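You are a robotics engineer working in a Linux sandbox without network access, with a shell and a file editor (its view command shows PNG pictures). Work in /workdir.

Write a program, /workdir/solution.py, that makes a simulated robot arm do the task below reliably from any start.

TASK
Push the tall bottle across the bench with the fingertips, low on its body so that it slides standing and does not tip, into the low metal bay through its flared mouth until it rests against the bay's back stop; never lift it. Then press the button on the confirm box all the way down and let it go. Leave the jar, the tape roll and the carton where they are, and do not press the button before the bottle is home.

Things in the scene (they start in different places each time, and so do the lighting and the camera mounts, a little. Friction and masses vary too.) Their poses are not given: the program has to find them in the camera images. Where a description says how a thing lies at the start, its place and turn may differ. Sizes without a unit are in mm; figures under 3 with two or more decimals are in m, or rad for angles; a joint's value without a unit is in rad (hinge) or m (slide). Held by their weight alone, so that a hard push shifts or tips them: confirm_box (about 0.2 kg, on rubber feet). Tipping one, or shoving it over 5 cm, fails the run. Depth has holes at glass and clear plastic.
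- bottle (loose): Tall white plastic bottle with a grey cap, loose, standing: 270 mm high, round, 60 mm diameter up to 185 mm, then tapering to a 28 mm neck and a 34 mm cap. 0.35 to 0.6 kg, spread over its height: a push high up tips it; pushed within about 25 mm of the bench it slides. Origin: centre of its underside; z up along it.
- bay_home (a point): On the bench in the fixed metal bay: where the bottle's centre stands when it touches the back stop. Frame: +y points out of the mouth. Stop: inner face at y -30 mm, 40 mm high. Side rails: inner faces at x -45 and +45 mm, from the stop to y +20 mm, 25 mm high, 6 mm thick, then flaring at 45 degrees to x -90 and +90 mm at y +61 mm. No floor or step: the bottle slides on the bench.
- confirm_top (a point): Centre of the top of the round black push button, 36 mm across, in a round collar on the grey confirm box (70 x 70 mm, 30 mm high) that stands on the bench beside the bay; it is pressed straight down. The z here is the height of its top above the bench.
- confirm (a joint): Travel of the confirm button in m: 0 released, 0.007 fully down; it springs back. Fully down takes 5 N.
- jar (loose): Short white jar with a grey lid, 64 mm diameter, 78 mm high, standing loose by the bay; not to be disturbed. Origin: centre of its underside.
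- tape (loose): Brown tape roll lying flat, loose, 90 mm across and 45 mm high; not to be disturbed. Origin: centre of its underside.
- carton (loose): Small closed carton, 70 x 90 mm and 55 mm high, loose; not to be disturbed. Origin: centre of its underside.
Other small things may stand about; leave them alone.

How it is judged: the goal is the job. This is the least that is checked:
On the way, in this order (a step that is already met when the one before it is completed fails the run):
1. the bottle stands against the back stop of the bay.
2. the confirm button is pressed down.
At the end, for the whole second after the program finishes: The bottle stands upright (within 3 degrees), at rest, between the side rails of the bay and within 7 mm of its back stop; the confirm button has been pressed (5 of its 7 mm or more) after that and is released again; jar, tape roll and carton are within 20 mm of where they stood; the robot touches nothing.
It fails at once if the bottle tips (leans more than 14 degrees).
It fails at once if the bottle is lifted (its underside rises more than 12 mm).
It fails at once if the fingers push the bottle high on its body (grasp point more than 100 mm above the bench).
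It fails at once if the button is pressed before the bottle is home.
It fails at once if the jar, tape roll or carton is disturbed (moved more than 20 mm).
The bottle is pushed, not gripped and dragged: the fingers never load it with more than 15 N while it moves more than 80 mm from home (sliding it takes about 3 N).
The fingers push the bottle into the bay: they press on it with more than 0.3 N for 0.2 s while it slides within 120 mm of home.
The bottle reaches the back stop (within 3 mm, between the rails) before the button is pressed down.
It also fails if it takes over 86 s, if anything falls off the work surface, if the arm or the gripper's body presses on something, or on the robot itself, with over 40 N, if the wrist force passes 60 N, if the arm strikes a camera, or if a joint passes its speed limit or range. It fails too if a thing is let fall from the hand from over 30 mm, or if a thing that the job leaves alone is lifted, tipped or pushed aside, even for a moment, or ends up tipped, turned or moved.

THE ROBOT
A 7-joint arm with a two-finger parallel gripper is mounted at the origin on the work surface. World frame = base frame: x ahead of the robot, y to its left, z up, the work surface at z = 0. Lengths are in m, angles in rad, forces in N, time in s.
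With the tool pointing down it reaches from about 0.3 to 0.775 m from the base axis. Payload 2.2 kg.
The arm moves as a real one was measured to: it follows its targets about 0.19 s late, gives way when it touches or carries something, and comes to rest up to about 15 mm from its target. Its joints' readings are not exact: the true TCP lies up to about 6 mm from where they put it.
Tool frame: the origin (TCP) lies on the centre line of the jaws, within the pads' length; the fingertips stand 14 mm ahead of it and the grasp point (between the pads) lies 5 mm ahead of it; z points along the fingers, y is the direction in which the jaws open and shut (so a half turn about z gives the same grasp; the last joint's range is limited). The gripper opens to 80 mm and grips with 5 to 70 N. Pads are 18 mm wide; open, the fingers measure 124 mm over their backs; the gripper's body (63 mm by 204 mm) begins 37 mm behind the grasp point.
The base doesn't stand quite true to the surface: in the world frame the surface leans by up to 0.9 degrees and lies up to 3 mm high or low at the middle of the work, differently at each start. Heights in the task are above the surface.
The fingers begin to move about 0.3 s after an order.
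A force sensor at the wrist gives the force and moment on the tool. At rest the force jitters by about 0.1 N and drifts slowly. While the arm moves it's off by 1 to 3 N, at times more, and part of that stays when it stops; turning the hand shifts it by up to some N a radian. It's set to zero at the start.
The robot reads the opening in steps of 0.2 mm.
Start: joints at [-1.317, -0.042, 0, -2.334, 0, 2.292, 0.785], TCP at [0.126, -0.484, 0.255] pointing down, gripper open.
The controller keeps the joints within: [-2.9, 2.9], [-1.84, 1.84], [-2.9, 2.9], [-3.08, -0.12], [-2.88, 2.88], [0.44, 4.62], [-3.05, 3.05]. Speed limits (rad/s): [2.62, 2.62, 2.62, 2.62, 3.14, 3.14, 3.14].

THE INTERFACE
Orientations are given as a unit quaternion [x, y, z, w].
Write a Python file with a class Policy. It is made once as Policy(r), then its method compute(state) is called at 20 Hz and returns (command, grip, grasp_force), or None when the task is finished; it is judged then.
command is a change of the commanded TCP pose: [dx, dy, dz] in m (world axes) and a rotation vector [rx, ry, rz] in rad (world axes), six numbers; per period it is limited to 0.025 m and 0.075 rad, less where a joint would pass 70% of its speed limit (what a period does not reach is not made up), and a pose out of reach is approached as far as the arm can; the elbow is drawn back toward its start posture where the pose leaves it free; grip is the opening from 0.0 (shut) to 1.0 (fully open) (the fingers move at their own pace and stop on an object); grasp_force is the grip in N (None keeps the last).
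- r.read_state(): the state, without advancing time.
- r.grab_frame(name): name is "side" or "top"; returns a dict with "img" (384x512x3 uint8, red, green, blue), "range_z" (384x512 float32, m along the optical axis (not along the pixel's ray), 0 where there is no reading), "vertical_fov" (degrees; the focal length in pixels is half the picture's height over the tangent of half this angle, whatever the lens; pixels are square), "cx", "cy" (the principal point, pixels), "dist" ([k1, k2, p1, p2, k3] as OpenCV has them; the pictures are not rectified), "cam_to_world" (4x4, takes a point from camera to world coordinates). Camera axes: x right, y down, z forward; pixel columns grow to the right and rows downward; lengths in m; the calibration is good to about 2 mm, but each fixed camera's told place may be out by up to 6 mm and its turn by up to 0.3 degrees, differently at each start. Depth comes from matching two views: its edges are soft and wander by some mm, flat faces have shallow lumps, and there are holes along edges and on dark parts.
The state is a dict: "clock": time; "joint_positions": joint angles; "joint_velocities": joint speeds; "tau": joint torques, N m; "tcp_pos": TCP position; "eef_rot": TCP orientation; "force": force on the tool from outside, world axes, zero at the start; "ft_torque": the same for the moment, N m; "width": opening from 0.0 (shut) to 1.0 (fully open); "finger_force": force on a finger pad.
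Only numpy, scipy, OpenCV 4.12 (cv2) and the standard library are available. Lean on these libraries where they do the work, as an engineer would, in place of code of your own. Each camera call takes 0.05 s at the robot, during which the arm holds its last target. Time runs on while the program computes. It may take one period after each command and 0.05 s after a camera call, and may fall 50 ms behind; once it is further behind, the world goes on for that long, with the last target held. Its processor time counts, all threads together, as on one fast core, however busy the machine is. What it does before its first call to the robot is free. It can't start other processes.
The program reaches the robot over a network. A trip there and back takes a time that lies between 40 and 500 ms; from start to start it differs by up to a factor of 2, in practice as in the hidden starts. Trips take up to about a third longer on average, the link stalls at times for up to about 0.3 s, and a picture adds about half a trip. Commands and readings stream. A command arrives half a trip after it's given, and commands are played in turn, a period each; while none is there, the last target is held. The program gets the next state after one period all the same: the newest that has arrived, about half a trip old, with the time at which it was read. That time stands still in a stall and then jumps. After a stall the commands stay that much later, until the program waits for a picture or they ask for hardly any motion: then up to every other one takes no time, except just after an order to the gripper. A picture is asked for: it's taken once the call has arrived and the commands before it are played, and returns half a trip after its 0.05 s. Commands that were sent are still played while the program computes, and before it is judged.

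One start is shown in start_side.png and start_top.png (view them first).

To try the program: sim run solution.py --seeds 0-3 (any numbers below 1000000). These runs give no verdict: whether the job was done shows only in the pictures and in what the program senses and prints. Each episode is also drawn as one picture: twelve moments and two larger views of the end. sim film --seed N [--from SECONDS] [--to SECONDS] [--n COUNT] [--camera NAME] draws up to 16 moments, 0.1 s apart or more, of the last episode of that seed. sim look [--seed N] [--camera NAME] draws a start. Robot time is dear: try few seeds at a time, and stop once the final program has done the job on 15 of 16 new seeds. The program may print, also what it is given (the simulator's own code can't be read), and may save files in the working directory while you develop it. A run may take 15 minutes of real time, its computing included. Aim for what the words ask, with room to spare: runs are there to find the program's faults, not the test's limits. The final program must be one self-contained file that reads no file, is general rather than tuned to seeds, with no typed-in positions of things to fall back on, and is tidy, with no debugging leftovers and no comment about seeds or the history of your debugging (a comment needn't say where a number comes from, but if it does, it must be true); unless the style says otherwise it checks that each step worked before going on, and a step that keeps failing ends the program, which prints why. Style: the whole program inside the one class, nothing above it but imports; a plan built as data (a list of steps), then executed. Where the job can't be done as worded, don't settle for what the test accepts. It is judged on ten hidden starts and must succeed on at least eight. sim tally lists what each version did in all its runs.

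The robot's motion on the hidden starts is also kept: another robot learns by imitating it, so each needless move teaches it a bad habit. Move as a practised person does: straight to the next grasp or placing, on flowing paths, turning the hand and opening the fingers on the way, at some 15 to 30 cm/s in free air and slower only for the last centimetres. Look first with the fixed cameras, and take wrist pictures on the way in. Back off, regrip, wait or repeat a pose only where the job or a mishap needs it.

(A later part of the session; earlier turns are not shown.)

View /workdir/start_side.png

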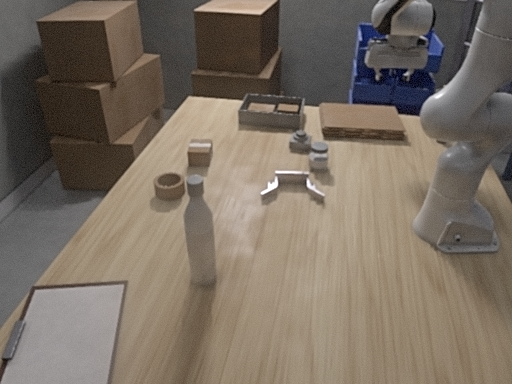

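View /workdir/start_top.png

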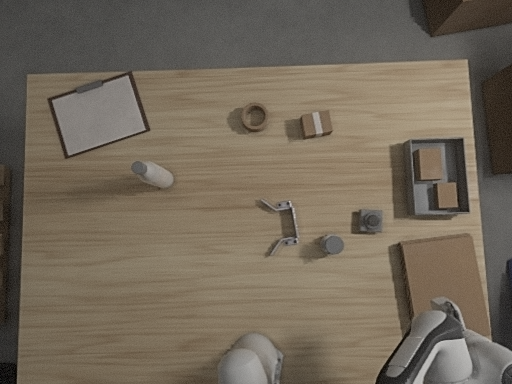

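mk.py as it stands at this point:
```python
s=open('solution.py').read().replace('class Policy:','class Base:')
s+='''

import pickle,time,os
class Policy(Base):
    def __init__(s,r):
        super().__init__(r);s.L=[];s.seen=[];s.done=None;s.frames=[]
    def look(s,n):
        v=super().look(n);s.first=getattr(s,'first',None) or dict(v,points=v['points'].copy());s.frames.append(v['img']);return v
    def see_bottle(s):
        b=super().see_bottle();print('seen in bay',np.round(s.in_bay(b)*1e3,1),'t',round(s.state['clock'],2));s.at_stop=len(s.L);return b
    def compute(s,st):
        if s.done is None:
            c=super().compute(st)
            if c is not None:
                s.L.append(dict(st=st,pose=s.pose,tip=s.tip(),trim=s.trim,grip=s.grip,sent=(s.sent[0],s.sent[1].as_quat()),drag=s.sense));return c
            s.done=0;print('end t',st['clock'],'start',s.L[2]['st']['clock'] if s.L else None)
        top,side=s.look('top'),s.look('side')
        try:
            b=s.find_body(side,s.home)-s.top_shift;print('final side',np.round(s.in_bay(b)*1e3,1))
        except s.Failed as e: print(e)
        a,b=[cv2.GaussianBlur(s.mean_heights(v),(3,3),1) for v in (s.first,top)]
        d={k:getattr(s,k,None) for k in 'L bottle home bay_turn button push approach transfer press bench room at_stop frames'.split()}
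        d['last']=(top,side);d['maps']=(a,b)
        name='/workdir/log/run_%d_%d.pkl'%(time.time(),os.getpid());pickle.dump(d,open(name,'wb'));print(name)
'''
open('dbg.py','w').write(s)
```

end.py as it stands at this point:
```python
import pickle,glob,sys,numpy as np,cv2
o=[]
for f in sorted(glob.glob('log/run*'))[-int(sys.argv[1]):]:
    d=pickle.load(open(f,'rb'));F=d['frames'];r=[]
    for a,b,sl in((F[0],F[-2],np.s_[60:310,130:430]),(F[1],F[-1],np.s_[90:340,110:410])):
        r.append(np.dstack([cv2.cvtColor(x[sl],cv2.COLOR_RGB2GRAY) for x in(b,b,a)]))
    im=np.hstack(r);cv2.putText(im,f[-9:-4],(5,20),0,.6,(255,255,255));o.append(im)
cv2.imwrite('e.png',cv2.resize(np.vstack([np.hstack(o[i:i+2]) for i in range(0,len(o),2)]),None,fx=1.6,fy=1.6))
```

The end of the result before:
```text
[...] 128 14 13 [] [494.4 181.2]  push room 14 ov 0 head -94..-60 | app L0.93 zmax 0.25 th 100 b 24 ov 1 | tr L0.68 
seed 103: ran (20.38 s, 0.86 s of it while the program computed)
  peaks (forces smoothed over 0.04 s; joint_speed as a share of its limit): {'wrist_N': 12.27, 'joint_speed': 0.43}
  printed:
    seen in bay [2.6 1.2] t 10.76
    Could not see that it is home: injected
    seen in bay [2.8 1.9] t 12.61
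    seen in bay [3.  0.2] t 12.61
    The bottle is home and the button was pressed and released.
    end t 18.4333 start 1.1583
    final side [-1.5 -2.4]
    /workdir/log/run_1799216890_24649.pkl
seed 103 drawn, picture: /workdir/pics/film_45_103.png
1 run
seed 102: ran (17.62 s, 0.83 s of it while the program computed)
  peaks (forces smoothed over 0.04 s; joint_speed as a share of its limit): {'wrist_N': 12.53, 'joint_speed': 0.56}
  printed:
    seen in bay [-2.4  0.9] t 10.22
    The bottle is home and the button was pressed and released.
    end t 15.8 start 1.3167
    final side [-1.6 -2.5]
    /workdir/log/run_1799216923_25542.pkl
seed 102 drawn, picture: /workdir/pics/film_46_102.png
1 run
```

```bash
cd /workdir; md5sum solution.py; python3 mk.py; sim run dbg.py --seeds 200-207 | grep -v -e drawn -e printed -e /log/; python3 plot.py 8; python3 end.py 8
```

View /workdir/e.png

```text
fb5b474f033371872bebf0894f8ae3cd  solution.py
seed 200: ran (17.59 s, 0.87 s of it while the program computed)
  peaks (forces smoothed over 0.04 s; joint_speed as a share of its limit): {'wrist_N': 13.15, 'joint_speed': 0.39}
    seen in bay [-9.8 -1.1] t 9.85
    The bottle is home and the button was pressed and released.
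    end t 15.7833 start 1.35
    final side [-7.6 -3.5]
seed 201: ran (17.75 s, 0.63 s of it while the program computed)
  peaks (forces smoothed over 0.04 s; joint_speed as a share of its limit): {'wrist_N': 14.01, 'joint_speed': 0.38}
    seen in bay [-0.9  1.6] t 9.57
    The bottle is home and the button was pressed and released.
    end t 15.8667 start 1.175
    final side [-4.  -3.5]
seed 202: ran (17.17 s, 0.63 s of it while the program computed)
  peaks (forces smoothed over 0.04 s; joint_speed as a share of its limit): {'wrist_N': 10.62, 'joint_speed': 0.36}
    seen in bay [-7.   1.9] t 9.39
    The bottle is home and the button was pressed and released.
    end t 15.475 start 1.0417
    final side [-0.  -1.8]
seed 203: ran (19.99 s, 0.97 s of it while the program computed)
  peaks (forces smoothed over 0.04 s; joint_speed as a share of its limit): {'wrist_N': 10.26, 'joint_speed': 0.59}
    seen in bay [-7.6  0.5] t 11.55
    The bottle is home and the button was pressed and released.
    end t 17.9583 start 1.5
    final side [-9.7 -2.6]
seed 204: ran (18.74 s, 0.84 s of it while the program computed)
  peaks (forces smoothed over 0.04 s; joint_speed as a share of its limit): {'wrist_N': 14.47, 'joint_speed': 0.36}
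    seen in bay [-6.1 -2.5] t 10.51
    The bottle is home and the button was pressed and released.
    end t 16.9 start 1.3583
    final side [-4.2 -3.3]
seed 205: ran (19.58 s, 0.79 s of it while the program computed)
  peaks (forces smoothed over 0.04 s; joint_speed as a share of its limit): {'wrist_N': 17.04, 'joint_speed': 0.56}
    seen in bay [-4.2 -4.1] t 11.48
    The bottle is home and the button was pressed and released.
    end t 17.625 start 1.3833
    final side [-0.9 -3.9]
seed 206: ran (19.26 s, 0.92 s of it while the program computed)
  peaks (forces smoothed over 0.04 s; joint_speed as a share of its limit): {'wrist_N': 16.33, 'joint_speed': 0.48}
    seen in bay [-2.9 -0.2] t 12.01
    The bottle is home and the button was pressed and released.
    end t 17.5167 start 1.3583
    final side [-7.9 -7.4]
seed 207: ran (18.14 s, 0.7 s of it while the program computed)
  peaks (forces smoothed over 0.04 s; joint_speed as a share of its limit): {'wrist_N': 12.5, 'joint_speed': 0.42}
    seen in bay [-6.   0.8] t 10.55
    The bottle is home and the button was pressed and released.
    end t 16.45 start 1.1
    final side [-0.6 -4.6]
8 run
26360.pkl contact+4 stop+9 z [15.3 15.2 16.6] rise 1.4 lat 2 ff 0.7 lean 36-37 roll 0.3 room 17 bottle app [148.6 131. ] tr [36.9 53. ] btn (array([ 0.4,  1.9, -1.9]), np.float64(7.3), np.float64(9.9)) q7 -1.5..0.8 q4 -1.56 q6 1.74
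26355.pkl contact+3 stop+7 z [15.5 15.5 16.4] rise 0.9 lat 3 ff 1.3 lean 36-37 roll 0.4 room 18 bottle app [115.1 107. ] tr [36.2 68. ] btn (array([ 0.9,  1.1, -3.8]), np.float64(8.4), np.float64(10.2)) q7 -1.6..0.8 q4 -1.36 q6 1.65
26358.pkl contact+-4 stop+3 z [17.2 16.9 19. ] rise 1.9 lat 3 ff 0.9 lean 36-37 roll 0.5 room 16 bottle app [164. 144.] tr [36.1 54. ] btn (array([ 1.3,  4.3, -0.8]), np.float64(7.2), np.float64(12.2)) q7 -1.1..0.8 q4 -1.79 q6 1.57
26359.pkl contact+4 stop+9 z [18.4 17.9 19. ] rise 1.0 lat 3 ff 1.1 lean 36-37 roll 0.6 room 16 bottle app [101.3  90. ] tr [33.9 58. ] btn (array([ 1.2,  2.6, -2.1]), np.float64(8.1), np.float64(10.0)) q7 -1.5..0.8 q4 -1.07 q6 1.64
27351.pkl contact+-2 stop+3 z [15.  14.9 15.5] rise 0.5 lat 2 ff 0.8 lean 36-37 roll 0.5 room 18 bottle app [49.7 70. ] tr [32.3 85. ] btn (array([-1.1,  2.5, -0.2]), np.float64(7.0), np.float64(12.8)) q7 -1.0..0.8 q4 -1.12 q6 1.42
27431.pkl contact+-5 stop+8 z [20.1 18.3 22.5] rise 2.3 lat 3 ff 1.1 lean 36-37 roll 0.3 room 17 bottle app [209.5 245. ] tr [25.3 58. ] btn (array([1. , 5.1, 0.6]), np.float64(6.8), np.float64(15.5)) q7 -1.1..0.8 q4 -1.68 q6 1.64
27443.pkl contact+-3 stop+4 z [16.9 15.4 17.9] rise 1.0 lat 3 ff 1.3 lean 36-37 roll 0.8 room 18 bottle app [25. 24.] tr [40.9 52. ] btn (array([ 0.7,  3.8, -1.2]), np.float64(7.1), np.float64(14.6)) q7 -1.4..0.8 q4 -1.07 q6 1.61
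27585.pkl contact+1 stop+6 z [16.9 16.8 17.5] rise 0.7 lat 4 ff 0.9 lean 36-37 roll 0.4 room 17 bottle app [149.8 171. ] tr [37. 70.] btn (array([ 1. ,  2.6, -0. ]), np.float64(7.4), np.float64(9.1)) q7 -1.5..0.8 q4 -1.57 q6 1.69
```

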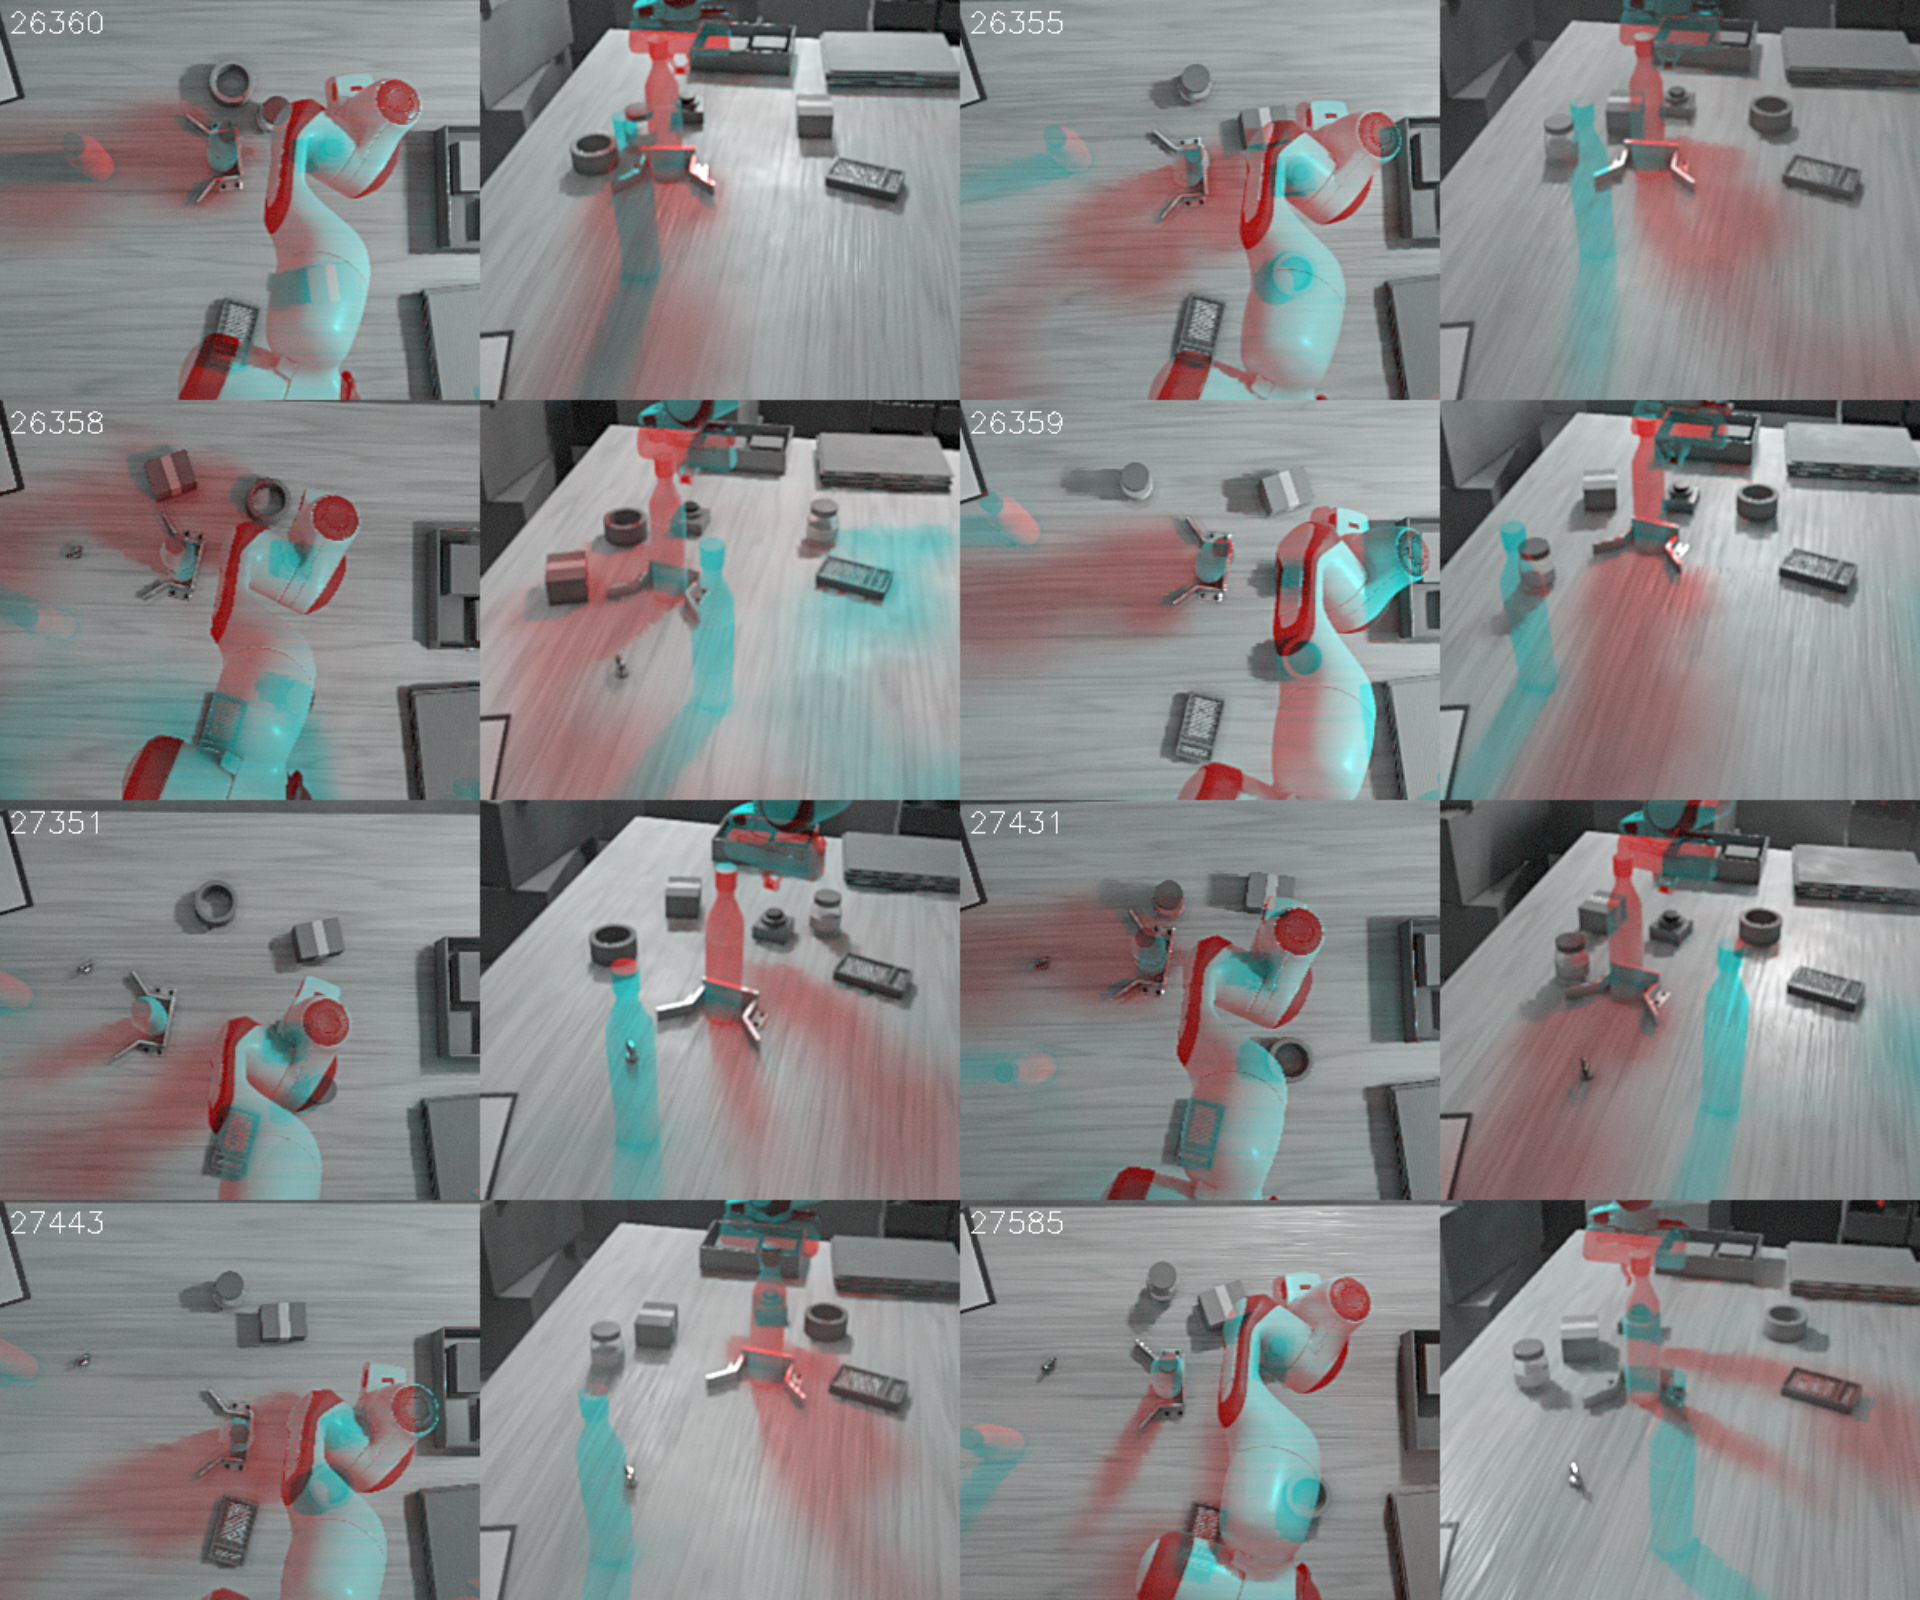

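```bash
cd /workdir; sim run dbg.py --seeds 208-215 | grep -v -e drawn -e printed -e /log/; python3 plot.py 8; python3 end.py 8
```

View /workdir/e.png

```text
seed 208: ran (17.63 s, 0.74 s of it while the program computed)
  peaks (forces smoothed over 0.04 s; joint_speed as a share of its limit): {'wrist_N': 15.51, 'joint_speed': 0.49}
    seen in bay [-3.2 -0.5] t 9.62
    The bottle is home and the button was pressed and released.
    end t 15.7 start 1.3167
    final side [-5.3 -5.1]
seed 209: ran (18.23 s, 0.7 s of it while the program computed)
  peaks (forces smoothed over 0.04 s; joint_speed as a share of its limit): {'wrist_N': 9.79, 'joint_speed': 0.54}
    seen in bay [-5.2  0. ] t 10.88
    The bottle is home and the button was pressed and released.
    end t 16.45 start 1.175
    final side [-8.2 -7.6]
seed 210: ran (17.9 s, 0.79 s of it while the program computed)
  peaks (forces smoothed over 0.04 s; joint_speed as a share of its limit): {'wrist_N': 15.65, 'joint_speed': 0.43}
    seen in bay [-2.5  1.9] t 10.16
    The bottle is home and the button was pressed and released.
    end t 16.2 start 1.2083
    final side [-2.2 -0.9]
seed 211: ran (18.48 s, 0.69 s of it while the program computed)
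  peaks (forces smoothed over 0.04 s; joint_speed as a share of its limit): {'wrist_N': 11.94, 'joint_speed': 0.38}
    seen in bay [-7.9 -0.2] t 10.53
    The bottle is home and the button was pressed and released.
    end t 16.6583 start 1.1833
    final side [-8.7 -5.8]
seed 212: ran (19.18 s, 0.7 s of it while the program computed)
  peaks (forces smoothed over 0.04 s; joint_speed as a share of its limit): {'wrist_N': 15.8, 'joint_speed': 0.42}
    seen in bay [-2.5  1.7] t 11.42
    The bottle is home and the button was pressed and released.
    end t 17.2833 start 1.2167
    final side [-0.7 -5.1]
seed 213: ran (18.5 s, 0.81 s of it while the program computed)
  peaks (forces smoothed over 0.04 s; joint_speed as a share of its limit): {'wrist_N': 14.11, 'joint_speed': 0.36}
    seen in bay [-11.   -1.8] t 10.53
    The bottle is home and the button was pressed and released.
    end t 16.5667 start 1.3833
    final side [-10.3  -3.4]
seed 214: ran (21.13 s, 0.91 s of it while the program computed)
  peaks (forces smoothed over 0.04 s; joint_speed as a share of its limit): {'wrist_N': 13.59, 'joint_speed': 0.43}
    seen in bay [2.6 1.8] t 13.07
    The bottle is home and the button was pressed and released.
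    end t 19.1417 start 1.475
    final side [ 0.  -8.7]
seed 215: ran (19.19 s, 0.83 s of it while the program computed)
  peaks (forces smoothed over 0.04 s; joint_speed as a share of its limit): {'wrist_N': 10.12, 'joint_speed': 0.65}
    seen in bay [0.8 2.8] t 11.38
    The bottle is home and the button was pressed and released.
    end t 17.3667 start 1.3333
    final side [ 1.4 -2.6]
8 run
_1807.pkl contact+-6 stop+4 z [15.2 14.8 15.8] rise 0.6 lat 3 ff 0.8 lean 36-37 roll 0.4 room 17 bottle app [116.8 180. ] tr [42.3 71. ] btn (array([ 0.1,  3.1, -1.4]), np.float64(7.8), np.float64(9.2)) q7 -1.3..0.8 q4 -1.33 q6 1.58
_1802.pkl contact+-7 stop+4 z [18.1 17.8 19.5] rise 1.7 lat 3 ff 1.1 lean 36-37 roll 0.4 room 18 bottle app [167.6 159. ] tr [33. 57.] btn (array([-0.6,  3.3,  1.7]), np.float64(6.8), np.float64(14.0)) q7 -1.3..0.8 q4 -1.64 q6 1.83
_1810.pkl contact+-7 stop+3 z [17.3 16.8 17.6] rise 0.8 lat 3 ff 0.9 lean 36-37 roll 0.4 room 19 bottle app [148.4 195. ] tr [34.7 76. ] btn (array([ 1.1,  1.7, -1.5]), np.float64(7.6), np.float64(9.2)) q7 -1.5..0.8 q4 -1.30 q6 1.56
_1805.pkl contact+-3 stop+0 z [17.3 16.7 17.5] rise 0.3 lat 4 ff 1.2 lean 36-37 roll 0.3 room 18 bottle app [165.8 205. ] tr [46.1 57. ] btn (array([ 0.3,  0.6, -5.3]), np.float64(7.1), np.float64(14.3)) q7 -1.8..0.8 q4 -1.96 q6 1.55
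_3052.pkl contact+-1 stop+3 z [16.2 16.1 17.7] rise 1.6 lat 4 ff 0.8 lean 36-37 roll 0.4 room 17 bottle app [115.5 110. ] tr [36.2 65. ] btn (array([ 1.5,  2.9, -0.7]), np.float64(7.7), np.float64(13.5)) q7 -1.5..0.8 q4 -1.95 q6 1.60
_3058.pkl contact+1 stop+8 z [16.1 16.  17.7] rise 1.7 lat 4 ff 1.0 lean 36-37 roll 0.3 room 14 bottle app [213.5 153. ] tr [37.2 65. ] btn (array([-0.4,  1.2, -2.7]), np.float64(7.8), np.float64(8.6)) q7 -1.9..0.8 q4 -1.61 q6 1.70
_3049.pkl contact+-3 stop+3 z [19.7 18.8 20.7] rise 1.1 lat 4 ff 0.7 lean 36-37 roll 0.2 room 19 bottle app [251.4 296. ] tr [38.3 56. ] btn (array([1.8, 2.5, 0.9]), np.float64(7.8), np.float64(14.1)) q7 -1.9..0.8 q4 -1.75 q6 1.48
_3055.pkl contact+1 stop+7 z [22.5 16.8 22.7] rise 1.3 lat 3 ff 0.9 lean 36-37 roll 0.8 room 17 bottle app [63. 57.] tr [32.4 54. ] btn (array([-0.8,  3.3, -1.2]), np.float64(7.3), np.float64(10.7)) q7 -1.8..0.8 q4 -1.09 q6 1.82
```

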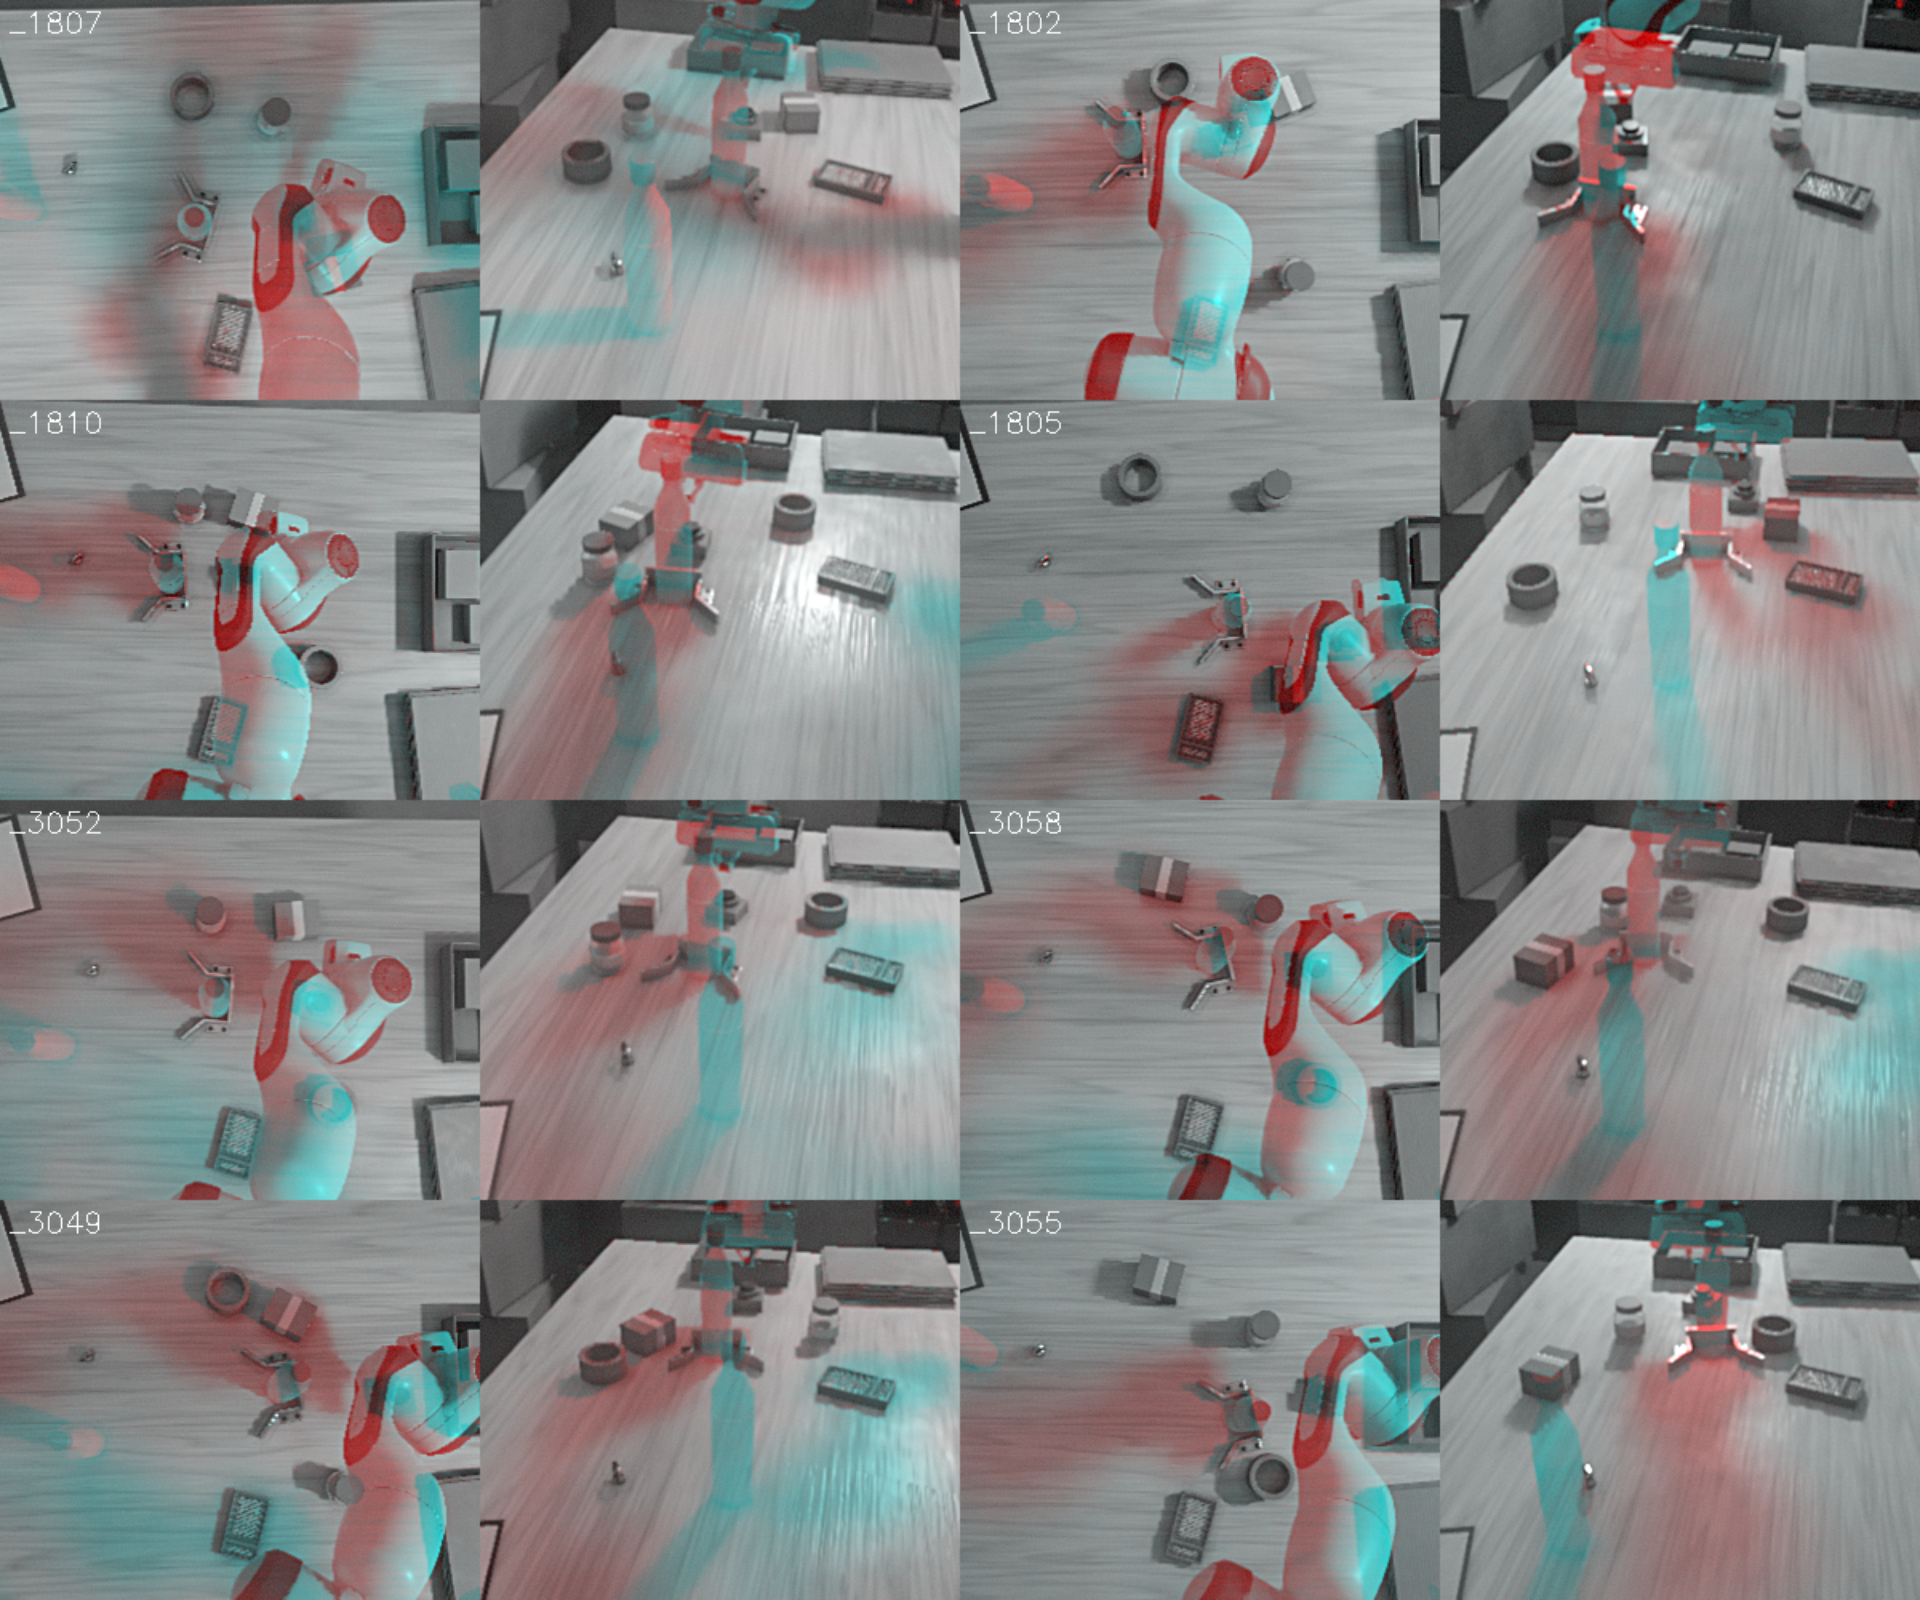

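```bash
cd /workdir; python3 - <<'E'
import pickle,glob,numpy as np
lim=np.array([2.62]*4+[3.14]*3)
for f in sorted(glob.glob('log/run*'))[-16:]:
    d=pickle.load(open(f,'rb'));L=d['L'];v=abs(np.array([l['st']['joint_velocities'] for l in L]))/lim;i,j=np.unravel_index(v.argmax(),v.shape)
    print(f[-9:],round(v.max(),2),'joint',j+1,'tick',i,'stop',d['at_stop'],L[i]['st']['joint_positions'].round(2),(L[i]['tip']*1e3).round(),'max trim %.0f'%(1e3*max(abs(l['trim']).max() for l in L)))
E
md5sum solution.py; sim run solution.py --seeds 300; sim tally | tail -8
```

```text
26360.pkl 0.36 joint 7 tick 219 stop 169 [ 0.21  0.07 -0.52 -2.42 -0.32  2.5  -0.77] [ 465. -175.  177.] max trim 4
26355.pkl 0.38 joint 2 tick 199 stop 170 [ 0.46  0.3  -0.31 -2.22 -0.65  2.39 -0.24] [540.  17. 139.] max trim 5
26358.pkl 0.39 joint 7 tick 228 stop 172 [ 0.2   0.11 -0.43 -2.37 -0.29  2.42 -0.47] [ 476. -142.  166.] max trim 5
26359.pkl 0.59 joint 7 tick 257 stop 203 [ 0.13  0.05 -0.52 -2.42 -0.12  2.44 -0.65] [ 441. -196.  175.] max trim 4
27351.pkl 0.36 joint 7 tick 258 stop 185 [-0.07  0.25 -0.25 -2.15 -0.01  2.38 -0.59] [ 532. -182.  177.] max trim 5
27431.pkl 0.56 joint 5 tick 100 stop 204 [ 0.4   0.21  0.4  -2.54 -1.14  2.41  0.16] [336. 266.  83.] max trim 5
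27443.pkl 0.47 joint 7 tick 265 stop 215 [-0.19  0.43 -0.24 -1.93 -0.02  2.33 -0.73] [ 562. -266.  163.] max trim 5
27585.pkl 0.42 joint 2 tick 218 stop 191 [ 0.58  0.28 -0.36 -2.3  -0.76  2.47 -0.22] [522.  55. 126.] max trim 5
_1807.pkl 0.54 joint 7 tick 249 stop 196 [-0.26  0.36 -0.13 -2.05  0.2   2.4  -0.78] [ 556. -214.  149.] max trim 4
_1802.pkl 0.48 joint 5 tick 219 stop 168 [ 0.34  0.08 -0.44 -2.51 -0.5   2.71 -1.01] [493. -61. 159.] max trim 4
_1810.pkl 0.38 joint 2 tick 217 stop 189 [ 0.61  0.33 -0.31 -2.19 -0.56  2.37 -0.21] [530. 107. 132.] max trim 4
_1805.pkl 0.43 joint 7 tick 238 stop 181 [-0.06 -0.01 -0.58 -2.34 -0.04  2.33 -1.18] [ 401. -302.  218.] max trim 4
_3052.pkl 0.36 joint 2 tick 217 stop 185 [ 0.47  0.17 -0.26 -2.23 -0.4   2.24 -0.21] [517.  55. 186.] max trim 4
_3058.pkl 0.65 joint 7 tick 234 stop 203 [ 0.07  0.23 -0.2  -2.46 -0.39  2.8  -1.1 ] [501. -68. 104.] max trim 4
_3049.pkl 0.42 joint 2 tick 233 stop 206 [ 0.29  0.19 -0.4  -2.45 -0.92  2.64 -0.34] [492. -91. 128.] max trim 4
_3055.pkl 0.41 joint 5 tick 257 stop 234 [ 0.33  0.46 -0.44 -2.35 -1.08  2.67  0.01] [ 491. -113.   46.] max trim 5
fb5b474f033371872bebf0894f8ae3cd  solution.py
seed 300: ran (19.04 s, 0.82 s of it while the program computed)
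  peaks (forces smoothed over 0.04 s; joint_speed as a share of its limit): {'wrist_N': 10.09, 'joint_speed': 0.49}
  printed:
    The bottle is home and the button was pressed and released.
seed 300 drawn, picture: /workdir/pics/film_63_300.png
1 run
version 5, dbg.py: 1 runs, on seeds 0; peak wrist force 11 N, highest fall 0 mm, largest shift of a thing to be left alone 0 mm
version 6, dbg.py: 4 runs, on seeds 0-3; peak wrist force 39 N, highest fall 0 mm, largest shift of a thing to be left alone 0 mm
version 7, dbg.py: 4 runs, on seeds 1,12,14,19; peak wrist force 16 N, highest fall 0 mm, largest shift of a thing to be left alone 0 mm
version 8, inj.py: 1 runs, on seeds 4; peak wrist force 12 N, highest fall 0 mm, largest shift of a thing to be left alone 0 mm
version 9, dbg.py: 8 runs, on seeds 100-107; peak wrist force 20 N, highest fall 0 mm, largest shift of a thing to be left alone 0 mm
version 10, inj.py: 1 runs, on seeds 103; peak wrist force 12 N, highest fall 0 mm, largest shift of a thing to be left alone 0 mm
version 11, dbg.py: 17 runs, on seeds 102,200-215; peak wrist force 17 N, highest fall 0 mm, largest shift of a thing to be left alone 0 mm
version 12, solution.py as it stands: 1 runs, on seeds 300; peak wrist force 10 N, highest fall 0 mm, largest shift of a thing to be left alone 0 mm
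```

View /workdir/pics/film_63_300.png

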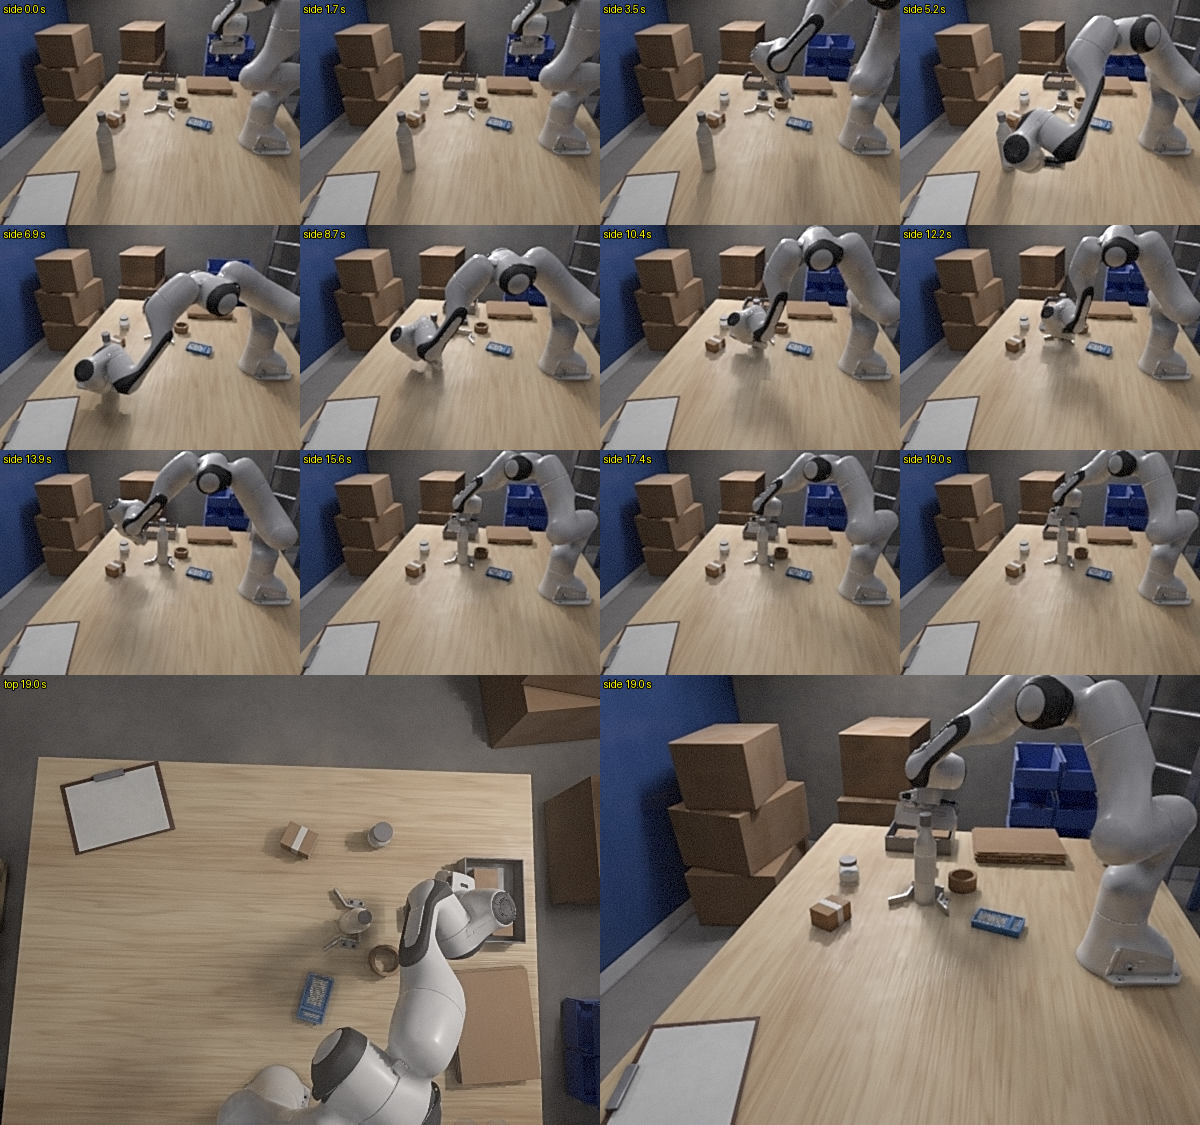

